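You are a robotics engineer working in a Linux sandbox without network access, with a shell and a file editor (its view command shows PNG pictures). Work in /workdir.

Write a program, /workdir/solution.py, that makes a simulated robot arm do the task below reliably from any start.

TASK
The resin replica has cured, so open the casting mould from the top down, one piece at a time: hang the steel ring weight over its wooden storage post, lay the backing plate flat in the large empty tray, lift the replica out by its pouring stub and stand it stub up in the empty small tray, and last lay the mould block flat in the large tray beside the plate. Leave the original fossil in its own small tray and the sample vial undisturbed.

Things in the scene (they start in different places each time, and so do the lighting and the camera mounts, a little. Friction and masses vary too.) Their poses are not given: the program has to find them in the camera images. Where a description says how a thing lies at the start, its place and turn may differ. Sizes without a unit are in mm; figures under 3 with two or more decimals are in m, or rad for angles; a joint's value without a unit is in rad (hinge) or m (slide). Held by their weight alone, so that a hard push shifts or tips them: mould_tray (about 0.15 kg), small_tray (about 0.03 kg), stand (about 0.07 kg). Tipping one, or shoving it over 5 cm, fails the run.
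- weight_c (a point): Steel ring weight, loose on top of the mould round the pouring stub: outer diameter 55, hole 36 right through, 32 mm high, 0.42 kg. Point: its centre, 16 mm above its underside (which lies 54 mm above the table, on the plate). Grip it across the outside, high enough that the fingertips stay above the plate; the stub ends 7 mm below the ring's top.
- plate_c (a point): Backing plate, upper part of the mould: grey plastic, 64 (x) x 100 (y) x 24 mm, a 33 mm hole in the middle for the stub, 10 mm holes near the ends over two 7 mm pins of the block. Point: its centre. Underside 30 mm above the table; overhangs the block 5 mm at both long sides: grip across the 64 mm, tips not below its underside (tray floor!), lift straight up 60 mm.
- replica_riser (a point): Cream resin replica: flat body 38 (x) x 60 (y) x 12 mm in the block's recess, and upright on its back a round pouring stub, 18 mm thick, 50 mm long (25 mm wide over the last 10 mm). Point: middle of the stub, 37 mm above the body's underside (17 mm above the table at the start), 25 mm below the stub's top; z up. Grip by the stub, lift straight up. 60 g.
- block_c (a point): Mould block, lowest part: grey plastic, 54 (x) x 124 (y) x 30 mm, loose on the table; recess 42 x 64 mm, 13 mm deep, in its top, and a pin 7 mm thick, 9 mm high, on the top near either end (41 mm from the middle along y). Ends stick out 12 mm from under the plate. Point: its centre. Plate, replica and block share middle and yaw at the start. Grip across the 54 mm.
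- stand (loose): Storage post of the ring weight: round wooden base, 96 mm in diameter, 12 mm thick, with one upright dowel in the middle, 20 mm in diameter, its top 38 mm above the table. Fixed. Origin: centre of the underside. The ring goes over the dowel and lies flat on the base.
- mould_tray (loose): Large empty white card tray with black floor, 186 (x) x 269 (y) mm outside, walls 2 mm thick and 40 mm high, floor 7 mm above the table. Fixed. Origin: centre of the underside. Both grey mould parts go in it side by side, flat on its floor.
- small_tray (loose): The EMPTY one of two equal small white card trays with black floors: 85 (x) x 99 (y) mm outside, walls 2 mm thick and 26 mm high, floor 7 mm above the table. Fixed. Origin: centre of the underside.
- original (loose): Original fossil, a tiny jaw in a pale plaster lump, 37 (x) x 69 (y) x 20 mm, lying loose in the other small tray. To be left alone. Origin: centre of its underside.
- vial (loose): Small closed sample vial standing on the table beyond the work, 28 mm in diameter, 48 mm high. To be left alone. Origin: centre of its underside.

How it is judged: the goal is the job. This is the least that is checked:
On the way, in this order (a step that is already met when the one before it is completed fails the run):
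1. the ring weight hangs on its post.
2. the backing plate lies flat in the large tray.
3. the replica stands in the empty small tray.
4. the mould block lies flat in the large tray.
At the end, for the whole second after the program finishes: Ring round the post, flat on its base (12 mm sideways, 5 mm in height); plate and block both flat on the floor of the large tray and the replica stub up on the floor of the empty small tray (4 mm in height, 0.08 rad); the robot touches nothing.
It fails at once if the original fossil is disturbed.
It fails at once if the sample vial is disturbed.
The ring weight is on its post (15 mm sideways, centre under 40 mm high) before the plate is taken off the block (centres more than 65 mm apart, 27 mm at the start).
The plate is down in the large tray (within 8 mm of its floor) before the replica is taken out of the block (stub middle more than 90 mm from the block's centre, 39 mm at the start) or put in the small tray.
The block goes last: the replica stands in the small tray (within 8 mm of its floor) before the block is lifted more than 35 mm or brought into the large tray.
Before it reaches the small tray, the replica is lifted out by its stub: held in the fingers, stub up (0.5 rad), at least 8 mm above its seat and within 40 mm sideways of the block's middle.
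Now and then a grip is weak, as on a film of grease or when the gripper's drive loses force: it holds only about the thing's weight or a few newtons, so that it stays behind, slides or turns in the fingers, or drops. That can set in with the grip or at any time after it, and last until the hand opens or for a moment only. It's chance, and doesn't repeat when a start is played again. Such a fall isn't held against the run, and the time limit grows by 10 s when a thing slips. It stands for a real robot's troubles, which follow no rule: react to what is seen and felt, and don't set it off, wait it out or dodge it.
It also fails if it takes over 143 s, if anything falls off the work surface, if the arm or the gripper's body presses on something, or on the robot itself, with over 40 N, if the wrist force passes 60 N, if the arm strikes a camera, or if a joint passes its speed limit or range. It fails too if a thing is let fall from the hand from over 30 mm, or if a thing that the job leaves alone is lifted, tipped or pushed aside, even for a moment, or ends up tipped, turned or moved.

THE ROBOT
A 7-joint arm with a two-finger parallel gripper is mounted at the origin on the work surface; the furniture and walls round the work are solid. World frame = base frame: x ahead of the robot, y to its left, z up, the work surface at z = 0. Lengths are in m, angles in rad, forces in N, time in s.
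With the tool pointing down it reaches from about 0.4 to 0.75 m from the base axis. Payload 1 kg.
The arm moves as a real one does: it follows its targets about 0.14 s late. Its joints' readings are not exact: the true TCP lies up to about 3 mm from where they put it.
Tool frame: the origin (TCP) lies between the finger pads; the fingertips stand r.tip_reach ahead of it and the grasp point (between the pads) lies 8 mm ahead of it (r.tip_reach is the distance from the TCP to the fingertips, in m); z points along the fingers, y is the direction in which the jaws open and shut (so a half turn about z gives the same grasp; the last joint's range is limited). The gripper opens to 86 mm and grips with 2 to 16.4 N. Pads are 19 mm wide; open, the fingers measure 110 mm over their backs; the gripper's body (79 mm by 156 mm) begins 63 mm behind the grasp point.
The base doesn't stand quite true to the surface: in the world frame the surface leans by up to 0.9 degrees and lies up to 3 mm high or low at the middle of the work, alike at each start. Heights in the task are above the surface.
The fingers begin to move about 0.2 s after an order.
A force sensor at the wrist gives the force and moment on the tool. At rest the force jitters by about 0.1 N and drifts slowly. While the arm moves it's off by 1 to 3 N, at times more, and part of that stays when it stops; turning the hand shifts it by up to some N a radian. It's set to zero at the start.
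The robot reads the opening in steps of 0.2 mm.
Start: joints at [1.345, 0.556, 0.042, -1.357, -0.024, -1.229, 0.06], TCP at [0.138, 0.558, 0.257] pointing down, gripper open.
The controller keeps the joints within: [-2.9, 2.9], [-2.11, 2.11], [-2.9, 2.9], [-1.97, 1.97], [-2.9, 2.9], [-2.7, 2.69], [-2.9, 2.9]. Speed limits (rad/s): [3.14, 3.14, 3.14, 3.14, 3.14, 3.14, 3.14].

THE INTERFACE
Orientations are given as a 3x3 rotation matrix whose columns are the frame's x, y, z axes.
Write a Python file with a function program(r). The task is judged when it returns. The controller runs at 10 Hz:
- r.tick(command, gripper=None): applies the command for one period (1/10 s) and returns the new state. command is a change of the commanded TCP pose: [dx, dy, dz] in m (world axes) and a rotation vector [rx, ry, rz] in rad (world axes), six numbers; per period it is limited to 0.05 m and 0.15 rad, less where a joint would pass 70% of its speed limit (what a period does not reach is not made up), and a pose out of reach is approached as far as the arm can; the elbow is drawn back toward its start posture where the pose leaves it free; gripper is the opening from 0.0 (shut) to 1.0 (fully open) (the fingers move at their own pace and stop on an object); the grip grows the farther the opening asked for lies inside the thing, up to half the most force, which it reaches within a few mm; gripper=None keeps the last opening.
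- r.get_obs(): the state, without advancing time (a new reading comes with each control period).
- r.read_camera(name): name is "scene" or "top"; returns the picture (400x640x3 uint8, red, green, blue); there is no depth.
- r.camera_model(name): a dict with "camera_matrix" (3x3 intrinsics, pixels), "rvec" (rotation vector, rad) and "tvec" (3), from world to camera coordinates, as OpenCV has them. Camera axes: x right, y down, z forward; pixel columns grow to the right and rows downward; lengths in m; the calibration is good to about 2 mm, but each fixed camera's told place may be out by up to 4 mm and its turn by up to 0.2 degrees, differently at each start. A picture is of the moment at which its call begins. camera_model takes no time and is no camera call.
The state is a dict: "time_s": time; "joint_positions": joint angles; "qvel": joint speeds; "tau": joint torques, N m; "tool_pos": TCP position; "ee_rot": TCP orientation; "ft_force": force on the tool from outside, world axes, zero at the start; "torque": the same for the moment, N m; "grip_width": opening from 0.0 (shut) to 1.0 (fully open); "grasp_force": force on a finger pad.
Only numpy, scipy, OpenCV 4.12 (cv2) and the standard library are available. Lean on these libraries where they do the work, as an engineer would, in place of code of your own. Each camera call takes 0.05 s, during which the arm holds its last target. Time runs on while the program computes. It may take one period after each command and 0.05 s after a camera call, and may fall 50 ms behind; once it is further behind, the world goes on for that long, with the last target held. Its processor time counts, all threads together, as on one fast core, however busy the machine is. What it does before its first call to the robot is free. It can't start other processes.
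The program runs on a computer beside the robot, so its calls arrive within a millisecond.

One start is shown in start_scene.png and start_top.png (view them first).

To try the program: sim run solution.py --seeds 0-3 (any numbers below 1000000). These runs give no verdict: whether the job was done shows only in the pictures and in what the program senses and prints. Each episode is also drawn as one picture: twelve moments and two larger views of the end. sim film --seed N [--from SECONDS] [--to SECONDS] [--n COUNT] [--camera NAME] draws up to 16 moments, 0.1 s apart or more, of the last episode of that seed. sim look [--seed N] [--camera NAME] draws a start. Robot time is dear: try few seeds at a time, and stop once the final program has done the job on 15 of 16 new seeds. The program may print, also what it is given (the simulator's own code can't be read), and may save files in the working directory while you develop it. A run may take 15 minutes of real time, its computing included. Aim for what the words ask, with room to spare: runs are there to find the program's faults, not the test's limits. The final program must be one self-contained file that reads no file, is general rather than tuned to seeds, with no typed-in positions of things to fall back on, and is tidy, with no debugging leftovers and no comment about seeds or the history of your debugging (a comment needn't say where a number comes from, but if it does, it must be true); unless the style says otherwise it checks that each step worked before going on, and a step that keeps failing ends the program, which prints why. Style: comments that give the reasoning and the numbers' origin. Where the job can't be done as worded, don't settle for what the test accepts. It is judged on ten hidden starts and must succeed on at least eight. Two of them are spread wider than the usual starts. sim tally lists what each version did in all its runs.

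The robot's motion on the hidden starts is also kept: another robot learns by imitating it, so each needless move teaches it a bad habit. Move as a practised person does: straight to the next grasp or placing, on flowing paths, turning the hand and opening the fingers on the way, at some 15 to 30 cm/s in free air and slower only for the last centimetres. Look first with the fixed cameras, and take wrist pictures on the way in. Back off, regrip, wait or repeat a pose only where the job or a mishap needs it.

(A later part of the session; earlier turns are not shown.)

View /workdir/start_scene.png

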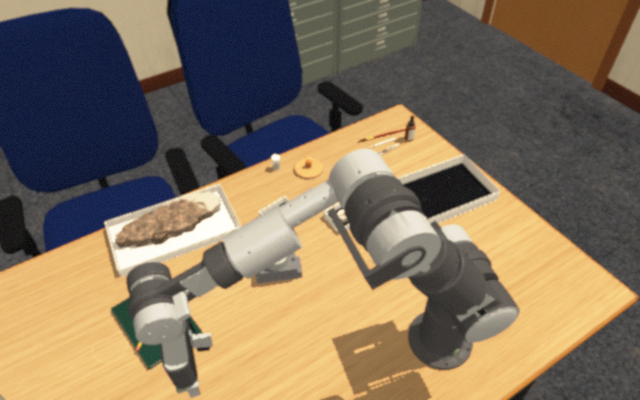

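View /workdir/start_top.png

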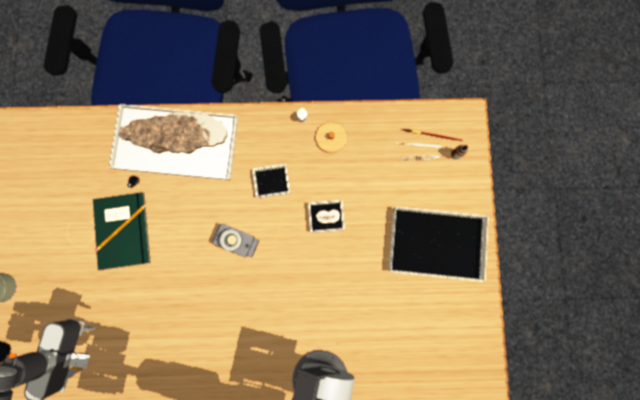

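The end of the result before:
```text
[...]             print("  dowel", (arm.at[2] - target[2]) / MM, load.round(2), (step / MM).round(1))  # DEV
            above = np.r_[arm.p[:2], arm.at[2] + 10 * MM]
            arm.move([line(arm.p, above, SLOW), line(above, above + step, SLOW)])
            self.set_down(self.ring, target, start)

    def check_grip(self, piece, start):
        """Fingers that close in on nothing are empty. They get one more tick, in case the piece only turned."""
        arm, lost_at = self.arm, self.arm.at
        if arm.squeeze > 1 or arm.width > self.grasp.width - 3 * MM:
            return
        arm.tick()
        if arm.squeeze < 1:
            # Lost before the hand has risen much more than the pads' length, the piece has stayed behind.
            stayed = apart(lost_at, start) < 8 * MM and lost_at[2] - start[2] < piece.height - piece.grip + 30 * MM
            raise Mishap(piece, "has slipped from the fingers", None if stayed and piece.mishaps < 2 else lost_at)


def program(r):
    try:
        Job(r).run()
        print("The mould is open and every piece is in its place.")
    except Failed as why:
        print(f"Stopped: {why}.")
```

```bash
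cd /workdir && sed -n 808,850p solution.py; cat dev.py; cat show.py; sim tally | tail -40
```

```text
            self.arm.move([lift(self.arm.p, 70 * MM)])
            raise Failed(f"{mishap}; that makes {TRIES} failed tries")
        if mishap.near is None:
            return
        for area in (Thing(prism(disc(260), 0, 40, ""), np.eye(3), mishap.near * [1, 1, 0]), None):
            self.stand_aside(area)
            found = self.locate(piece, mishap.near)
            self.arm.tick()
            self.arm.resync()
            if found:
                piece.done = self.at_goal(piece)
                return
        raise Failed(f"{mishap} and cannot be found")

    def stand_aside(self, area):
        """Swing the arm just far enough for the top camera, and if possible the other, to see the area.
        Without an area (the piece has rolled away) it swings right round and uncovers the whole table."""
        arm, bearing = self.arm, -1.6
        if area:
            top, side = self.first_view, View(self.r, "scene")

            def drawback(bearing):
                # The elbow swings some 0.3 rad to either side on the way.
                spine = np.vstack([arm_spine([bearing + swing, *LOOK_JOINTS]) for swing in (-0.3, 0, 0.3)])
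                return (abs(bearing - azimuth(arm.p)) + 30 * top.hidden([area], spine) + 4 * side.hidden([area], spine)
                        + top.hidden([self.large, self.small, self.post], spine))
            bearing = min(np.linspace(-1.6, 1.3, 15), key=drawback)
        aside = rot_z(bearing) @ LOOK_OUT
        if apart(aside, arm.p) > 20 * MM:
            arm.move(self.travel(aside, (), self.r.tip_reach, drop=0.0), pointing_down(bearing))

    def locate(self, piece, near):
        """Find a stray piece in any pose. The second camera, where it sees it, helps with height and lean."""
        top, side = View(self.r), View(self.r, "scene")
        # The fall may have shoved the light trays and the post, with whatever is on them.
        for tray, size, content in ((self.large, LARGE_TRAY, self.plate), (self.small, SMALL_TRAY, self.replica)):
            for found, _ in find_trays(top, size):
                if apart(found.p, tray.p) < 50 * MM and not top.hidden([tray]):
                    if content.done:
                        content.p = content.p + found.p - tray.p
                    tray.R, tray.p = found.R, found.p
        if not self.ring.done and not top.hidden([self.post]):
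            self.post.p = self.post.p + fit_shift(top, self.post, 70 * MM, self.scenery(piece, self.post))
import pickle, numpy as np, types, sys, traceback
S=types.ModuleType('S'); sys.modules['S']=S
exec(compile(open('/workdir/solution.py').read(),'solution.py','exec'),S.__dict__)
class Rec:
    def __init__(s,r):
        s.r=r; s.tip_reach=r.tip_reach; s.log=[]; s.pics=[]; s.cmd=None; s.g=1.; s.hook=None
    def get_obs(s): return s.r.get_obs()
    def camera_model(s,n): return s.r.camera_model(n)
    def read_camera(s,n):
        im=s.r.read_camera(n); s.pics.append((n,im,s.r.get_obs())); return im
    def tick(s,c,g=None):
        if s.cmd is None: s.cmd=s.r.get_obs()['tool_pos'].copy()
        if g is not None: s.g=g
        if s.hook: g=s.hook(s,g)
        o=s.r.tick(c,g); s.cmd=s.cmd+np.array(c[:3])
        f=sys._getframe(2)
        s.log.append(dict(o,cmd=s.cmd,g=s.g,tag=f.f_code.co_name)); return o
def program(r,hook=None):
    R=Rec(r); R.hook=hook
    try: S.program(R)
    except Exception: traceback.print_exc(file=sys.stdout)
    m={n:r.camera_model(n) for n in('top','scene')}
    k=int(abs(m['top']['tvec'][0])*1e7); print('key',k)
    pickle.dump((R.log,R.pics,m),open('/workdir/data/r%d.pkl'%k,'wb'))
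import pickle,sys,numpy as np
np.set_printoptions(precision=2,suppress=True,linewidth=200,floatmode='fixed',sign=' ')
L=pickle.load(open(sys.argv[1],'rb'))[0]
t0,t1=(float(sys.argv[2]),float(sys.argv[3])) if len(sys.argv)>2 else (0,999)
for o in L:
  if not t0<=o['time_s']<=t1: continue
  R=o['ee_rot'];f=o['ft_force']
  print('%5.2f %-6s'%(o['time_s'],o['tag'][:6]),'%6.1f %6.1f %6.1f'%tuple(o['tool_pos']*1e3),'e %5.1f %5.1f %5.1f'%tuple((o['tool_pos']-o['cmd'])*1e3),'Ft %5.2f %5.2f %5.2f'%(f@R[:,0],f@R[:,1],f[2]),'Tt %6.3f %6.3f %6.3f'%tuple(R.T@o['torque']),'w %4.1f/%4.1f gf %4.1f'%(o['grip_width']*86,o['g']*86,o['grasp_force']))
version 1, probe.py: 1 runs, on seeds 0; peak wrist force 0 N, highest fall 0 mm, largest shift of a thing to be left alone 0 mm
version 2, probe.py: 24 runs, on seeds 0-23; peak wrist force 0 N, highest fall 0 mm, largest shift of a thing to be left alone 0 mm
version 3, exp.py: 1 runs, on seeds 0; peak wrist force 12 N, highest fall 0 mm, largest shift of a thing to be left alone 0 mm
version 4, dev.py: 16 runs, on seeds 1-6,9-16; peak wrist force 17 N, highest fall 0 mm, largest shift of a thing to be left alone 0 mm
version 5, cal.py: 1 runs, on seeds 17; peak wrist force 12 N, highest fall 0 mm, largest shift of a thing to be left alone 0 mm
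version 6, inj.py: 5 runs, on seeds 7-8,25-27; peak wrist force 46 N, highest fall 85 mm, largest shift of a thing to be left alone 0 mm
version 7, probe.py: 48 runs, on seeds 24-71; peak wrist force 0 N, highest fall 0 mm, largest shift of a thing to be left alone 0 mm
version 8, side.py: 2 runs, on seeds 18-19; peak wrist force 13 N, highest fall 11 mm, largest shift of a thing to be left alone 0 mm
version 9, side.py: 2 runs, on seeds 20-21; peak wrist force 16 N, highest fall 6 mm, largest shift of a thing to be left alone 0 mm
version 10, miss.py: 3 runs, on seeds 22-24; peak wrist force 8 N, highest fall 0 mm, largest shift of a thing to be left alone 0 mm
The program as it stands hasn't run.
```

```bash
cd /workdir && ls -t data/r*.pkl | head -30; cat > lu.py <<'E'
import pickle,sys,numpy as np
for f in sys.argv[1:]:
    L=pickle.load(open(f,'rb'))[0]
    idx=[i for i,o in enumerate(L) if o['tag']=='line_up' and L[i-1]['tag']!='line_up']
    for i in idx:
        print(f,'t=%.1f'%L[i]['time_s'],L[i-1]['tag'],'r=%.3f'%np.linalg.norm(L[i]['cmd'][:2]))
        for o in L[i-3:i+6]:
            print('    %-8s zc %.0f z %.0f lat %.1f'%(o['tag'],o['cmd'][2]*1e3,o['tool_pos'][2]*1e3,np.linalg.norm((o['tool_pos']-o['cmd'])[:2])*1e3))
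E
python3 lu.py $(ls -t data/r*.pkl | head -4) | head -150
```

```text
data/r8.pkl
data/r7.pkl
data/r6.pkl
data/r34332.pkl
data/r208948.pkl
data/r258564.pkl
data/r5.pkl
data/r4.pkl
data/r311.pkl
data/r303478.pkl
data/r196665.pkl
data/r48176.pkl
data/r179164.pkl
data/r3.pkl
data/r138665.pkl
data/r226925.pkl
data/r217821.pkl
data/r88541.pkl
data/r158818.pkl
data/r215997.pkl
data/r149741.pkl
data/r21972.pkl
data/r11316.pkl
data/r157333.pkl
data/r2.pkl
data/r1.pkl
data/r99697.pkl
data/r105379.pkl
data/r133786.pkl
data/r122458.pkl
data/r8.pkl t=38.2 pick r=0.609
    pick     zc 112 z 120 lat 30.5
    pick     zc 103 z 113 lat 18.8
    pick     zc 90 z 105 lat 6.7
    line_up  zc 90 z 94 lat 3.2
    pick     zc 76 z 90 lat 0.6
    pick     zc 63 z 82 lat 4.9
    pick     zc 55 z 76 lat 4.3
    pick     zc 86 z 76 lat 0.5
    open_to  zc 86 z 77 lat 0.3
data/r6.pkl t=16.0 place r=0.622
    place    zc 101 z 112 lat 30.7
    place    zc 91 z 106 lat 19.7
    place    zc 78 z 98 lat 7.8
    line_up  zc 78 z 85 lat 3.0
    place    zc 68 z 78 lat 3.2
    place    zc 61 z 73 lat 3.3
    place    zc 54 z 65 lat 2.6
    place    zc 47 z 58 lat 3.3
    place    zc 42 z 50 lat 2.2
data/r6.pkl t=40.6 place r=0.474
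    place    zc 104 z 116 lat 30.7
    place    zc 92 z 110 lat 16.9
    place    zc 81 z 104 lat 9.2
    line_up  zc 81 z 92 lat 6.5
    line_up  zc 81 z 86 lat 4.1
    place    zc 74 z 83 lat 3.2
    place    zc 67 z 77 lat 2.6
    place    zc 60 z 69 lat 1.7
    check_grip zc 60 z 62 lat 0.9
data/r6.pkl t=60.1 place r=0.448
    place    zc 103 z 124 lat 23.7
    place    zc 87 z 114 lat 11.4
    place    zc 73 z 99 lat 6.2
    line_up  zc 73 z 86 lat 7.0
    line_up  zc 73 z 79 lat 4.4
    place    zc 61 z 76 lat 4.5
    check_grip zc 61 z 67 lat 3.2
    open_to  zc 61 z 63 lat 1.4
    open_to  zc 61 z 62 lat 1.8
```

```bash
cd /workdir && cat > lu.py <<'E'
import pickle,sys,numpy as np
for f in sys.argv[1:]:
    L=pickle.load(open(f,'rb'))[0]
    idx=[i for i,o in enumerate(L) if o.get('tag')=='line_up' and L[i-1]['tag']!='line_up']
    for i in idx:
        print(f,'t=%.1f'%L[i]['time_s'],L[i-1]['tag'],'r=%.3f'%np.linalg.norm(L[i]['cmd'][:2]),' '.join('%s%.1f/%.0f'%('*' if o['tag']=='line_up' else '',np.linalg.norm((o['tool_pos']-o['cmd'])[:2])*1e3,(o['tool_pos']-L[i]['cmd'])[2]*1e3) for o in L[i-2:i+5]))
E
python3 lu.py $(ls -t data/r*.pkl | head -22)
```

```text
data/r8.pkl t=38.2 pick r=0.609 18.8/24 6.7/15 *3.2/4 0.6/-0 4.9/-7 4.3/-13 0.5/-14
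data/r6.pkl t=16.0 place r=0.622 19.7/29 7.8/20 *3.0/7 3.2/-0 3.3/-4 2.6/-13 3.3/-20
data/r6.pkl t=40.6 place r=0.474 16.9/30 9.2/23 *6.5/12 *4.1/5 3.2/2 2.6/-4 1.7/-11
data/r6.pkl t=60.1 place r=0.448 11.4/41 6.2/26 *7.0/13 *4.4/6 4.5/3 3.2/-5 1.4/-10
data/r208948.pkl t=16.0 place r=0.622 19.7/29 7.8/20 *3.0/7 3.2/-0 3.3/-4 2.6/-13 3.3/-20
data/r208948.pkl t=40.6 place r=0.474 16.9/30 9.2/23 *6.5/12 *4.1/5 3.2/2 2.6/-4 1.7/-11
data/r208948.pkl t=60.1 place r=0.448 11.4/41 6.2/26 *7.0/13 *4.4/6 4.5/3 3.2/-5 1.4/-10
data/r258564.pkl t=38.2 pick r=0.609 18.8/24 6.7/15 *3.2/4 0.6/-0 4.9/-7 4.3/-13 0.5/-14
data/r5.pkl t=6.6 place r=0.665 19.9/32 7.1/21 *3.1/8 3.2/0 4.0/-4 3.0/-13 4.0/-20
data/r5.pkl t=10.2 pick r=0.506 7.7/41 7.6/26 *7.2/13 *4.4/6 4.4/3 3.5/-3 1.8/-12
data/r4.pkl t=2.8 pick r=0.418 11.7/33 6.3/23 *5.4/11 4.7/4 4.1/-6 2.0/-16 1.6/-24
data/r4.pkl t=17.9 pick r=0.423 12.7/30 7.2/22 *4.2/8 2.4/2 3.2/-9 1.4/-22 1.1/-32
data/r303478.pkl t=4.5 pick r=0.447 9.6/28 6.0/20 *3.4/7 2.5/1 3.0/-8 1.6/-18 1.5/-25
data/r303478.pkl t=8.1 place r=0.606 22.1/27 8.6/19 *2.3/7 0.2/1 7.0/-3 1.4/-14 4.7/-19
data/r303478.pkl t=13.5 pick r=0.449 7.5/38 7.7/25 *7.2/12 *4.4/5 4.2/3 3.5/-3 1.9/-11
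data/r196665.pkl t=9.7 pick r=0.432 8.2/39 8.3/25 *7.9/13 *4.9/6 4.3/3 3.4/-3 1.7/-11
data/r48176.pkl t=2.8 pick r=0.418 11.7/33 6.3/23 *5.4/11 4.7/4 4.1/-6 2.0/-16 1.6/-24
data/r48176.pkl t=17.9 pick r=0.423 12.7/30 7.2/22 *4.2/8 2.4/2 3.2/-9 1.4/-22 1.1/-32
data/r179164.pkl t=6.6 place r=0.665 19.9/32 7.1/21 *3.1/8 3.2/0 4.0/-4 3.0/-13 4.0/-20
data/r179164.pkl t=10.2 pick r=0.506 7.7/41 7.6/26 *7.2/13 *4.4/6 4.4/3 3.5/-3 1.8/-12
data/r3.pkl t=18.9 place r=0.656 14.1/33 11.6/19 *8.6/7 *2.5/2 1.4/2 2.2/-3 1.4/-12
data/r3.pkl t=49.3 place r=0.578 22.4/28 13.1/22 *7.5/11 *7.9/7 *6.8/5 *4.7/2 3.5/-0
data/r3.pkl t=52.8 pick r=0.557 6.5/36 9.0/24 *8.5/9 *5.2/2 7.1/1 6.6/-8 4.5/-18
data/r3.pkl t=56.6 place r=0.489 13.9/37 11.1/22 *11.1/10 *7.5/4 *6.8/2 *5.6/1 5.4/0
data/r138665.pkl t=18.9 place r=0.656 14.1/33 11.6/19 *8.6/7 *2.5/2 1.4/2 2.2/-3 1.4/-12
data/r138665.pkl t=49.3 place r=0.578 22.4/28 13.1/22 *7.5/11 *7.9/7 *6.8/5 *4.7/2 3.5/-0
data/r138665.pkl t=52.8 pick r=0.557 6.5/36 9.0/24 *8.5/9 *5.2/2 7.1/1 6.6/-8 4.5/-18
data/r138665.pkl t=56.6 place r=0.489 13.9/37 11.1/22 *11.1/10 *7.5/4 *6.8/2 *5.6/1 5.4/0
data/r217821.pkl t=37.0 place r=0.682 21.9/24 8.9/18 *1.8/7 1.4/0 2.5/-5 2.6/-13 4.7/-20
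data/r217821.pkl t=45.6 place r=0.467 15.9/24 6.7/18 *5.4/9 1.9/2 3.8/-6 0.9/-15 1.6/-22
data/r88541.pkl t=18.4 pick r=0.471 13.7/28 6.4/21 *4.1/8 2.8/1 3.2/-9 1.3/-22 0.7/-32
data/r88541.pkl t=22.4 place r=0.709 26.7/20 17.0/13 *6.4/5 *3.5/1 1.8/2 2.7/-4 2.9/-12
data/r88541.pkl t=26.2 pick r=0.471 12.1/38 10.3/27 *8.4/14 *5.4/7 5.1/3 4.1/-7 1.6/-18
data/r158818.pkl t=4.0 pick r=0.466 10.2/30 6.5/21 *3.7/8 2.5/1 3.3/-8 1.4/-18 1.5/-25
data/r158818.pkl t=22.4 place r=0.475 23.1/29 13.4/23 *7.0/12 *5.2/7 4.6/4 4.4/-5 1.7/-14
data/r158818.pkl t=25.9 pick r=0.466 8.3/37 6.7/23 *4.6/9 2.7/2 3.8/-7 1.5/-17 1.6/-25
data/r215997.pkl t=26.0 pick r=0.502 10.6/38 6.7/23 *3.7/8 2.9/2 3.6/-7 1.5/-17 1.5/-24
data/r149741.pkl t=12.3 pick r=0.523 7.5/40 7.2/26 *6.2/13 *2.8/5 3.5/3 2.8/-3 1.2/-11
data/r149741.pkl t=27.1 pick r=0.522 8.8/39 6.7/25 *3.5/8 2.5/2 3.6/-7 1.1/-18 1.2/-25
data/r149741.pkl t=30.9 place r=0.429 13.3/42 8.6/26 *6.6/12 *4.7/5 4.6/3 3.9/-6 1.7/-15
data/r21972.pkl t=15.8 place r=0.476 9.7/34 6.7/20 *2.8/6 1.9/1 2.6/-4 2.0/-11 1.6/-19
data/r21972.pkl t=23.9 place r=0.606 24.3/24 11.6/17 *2.2/6 1.7/0 3.6/-5 4.0/-13 3.6/-20
data/r21972.pkl t=32.4 place r=0.422 11.0/36 10.6/22 *9.9/11 *7.4/5 *4.7/4 3.6/2 3.0/-4
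```

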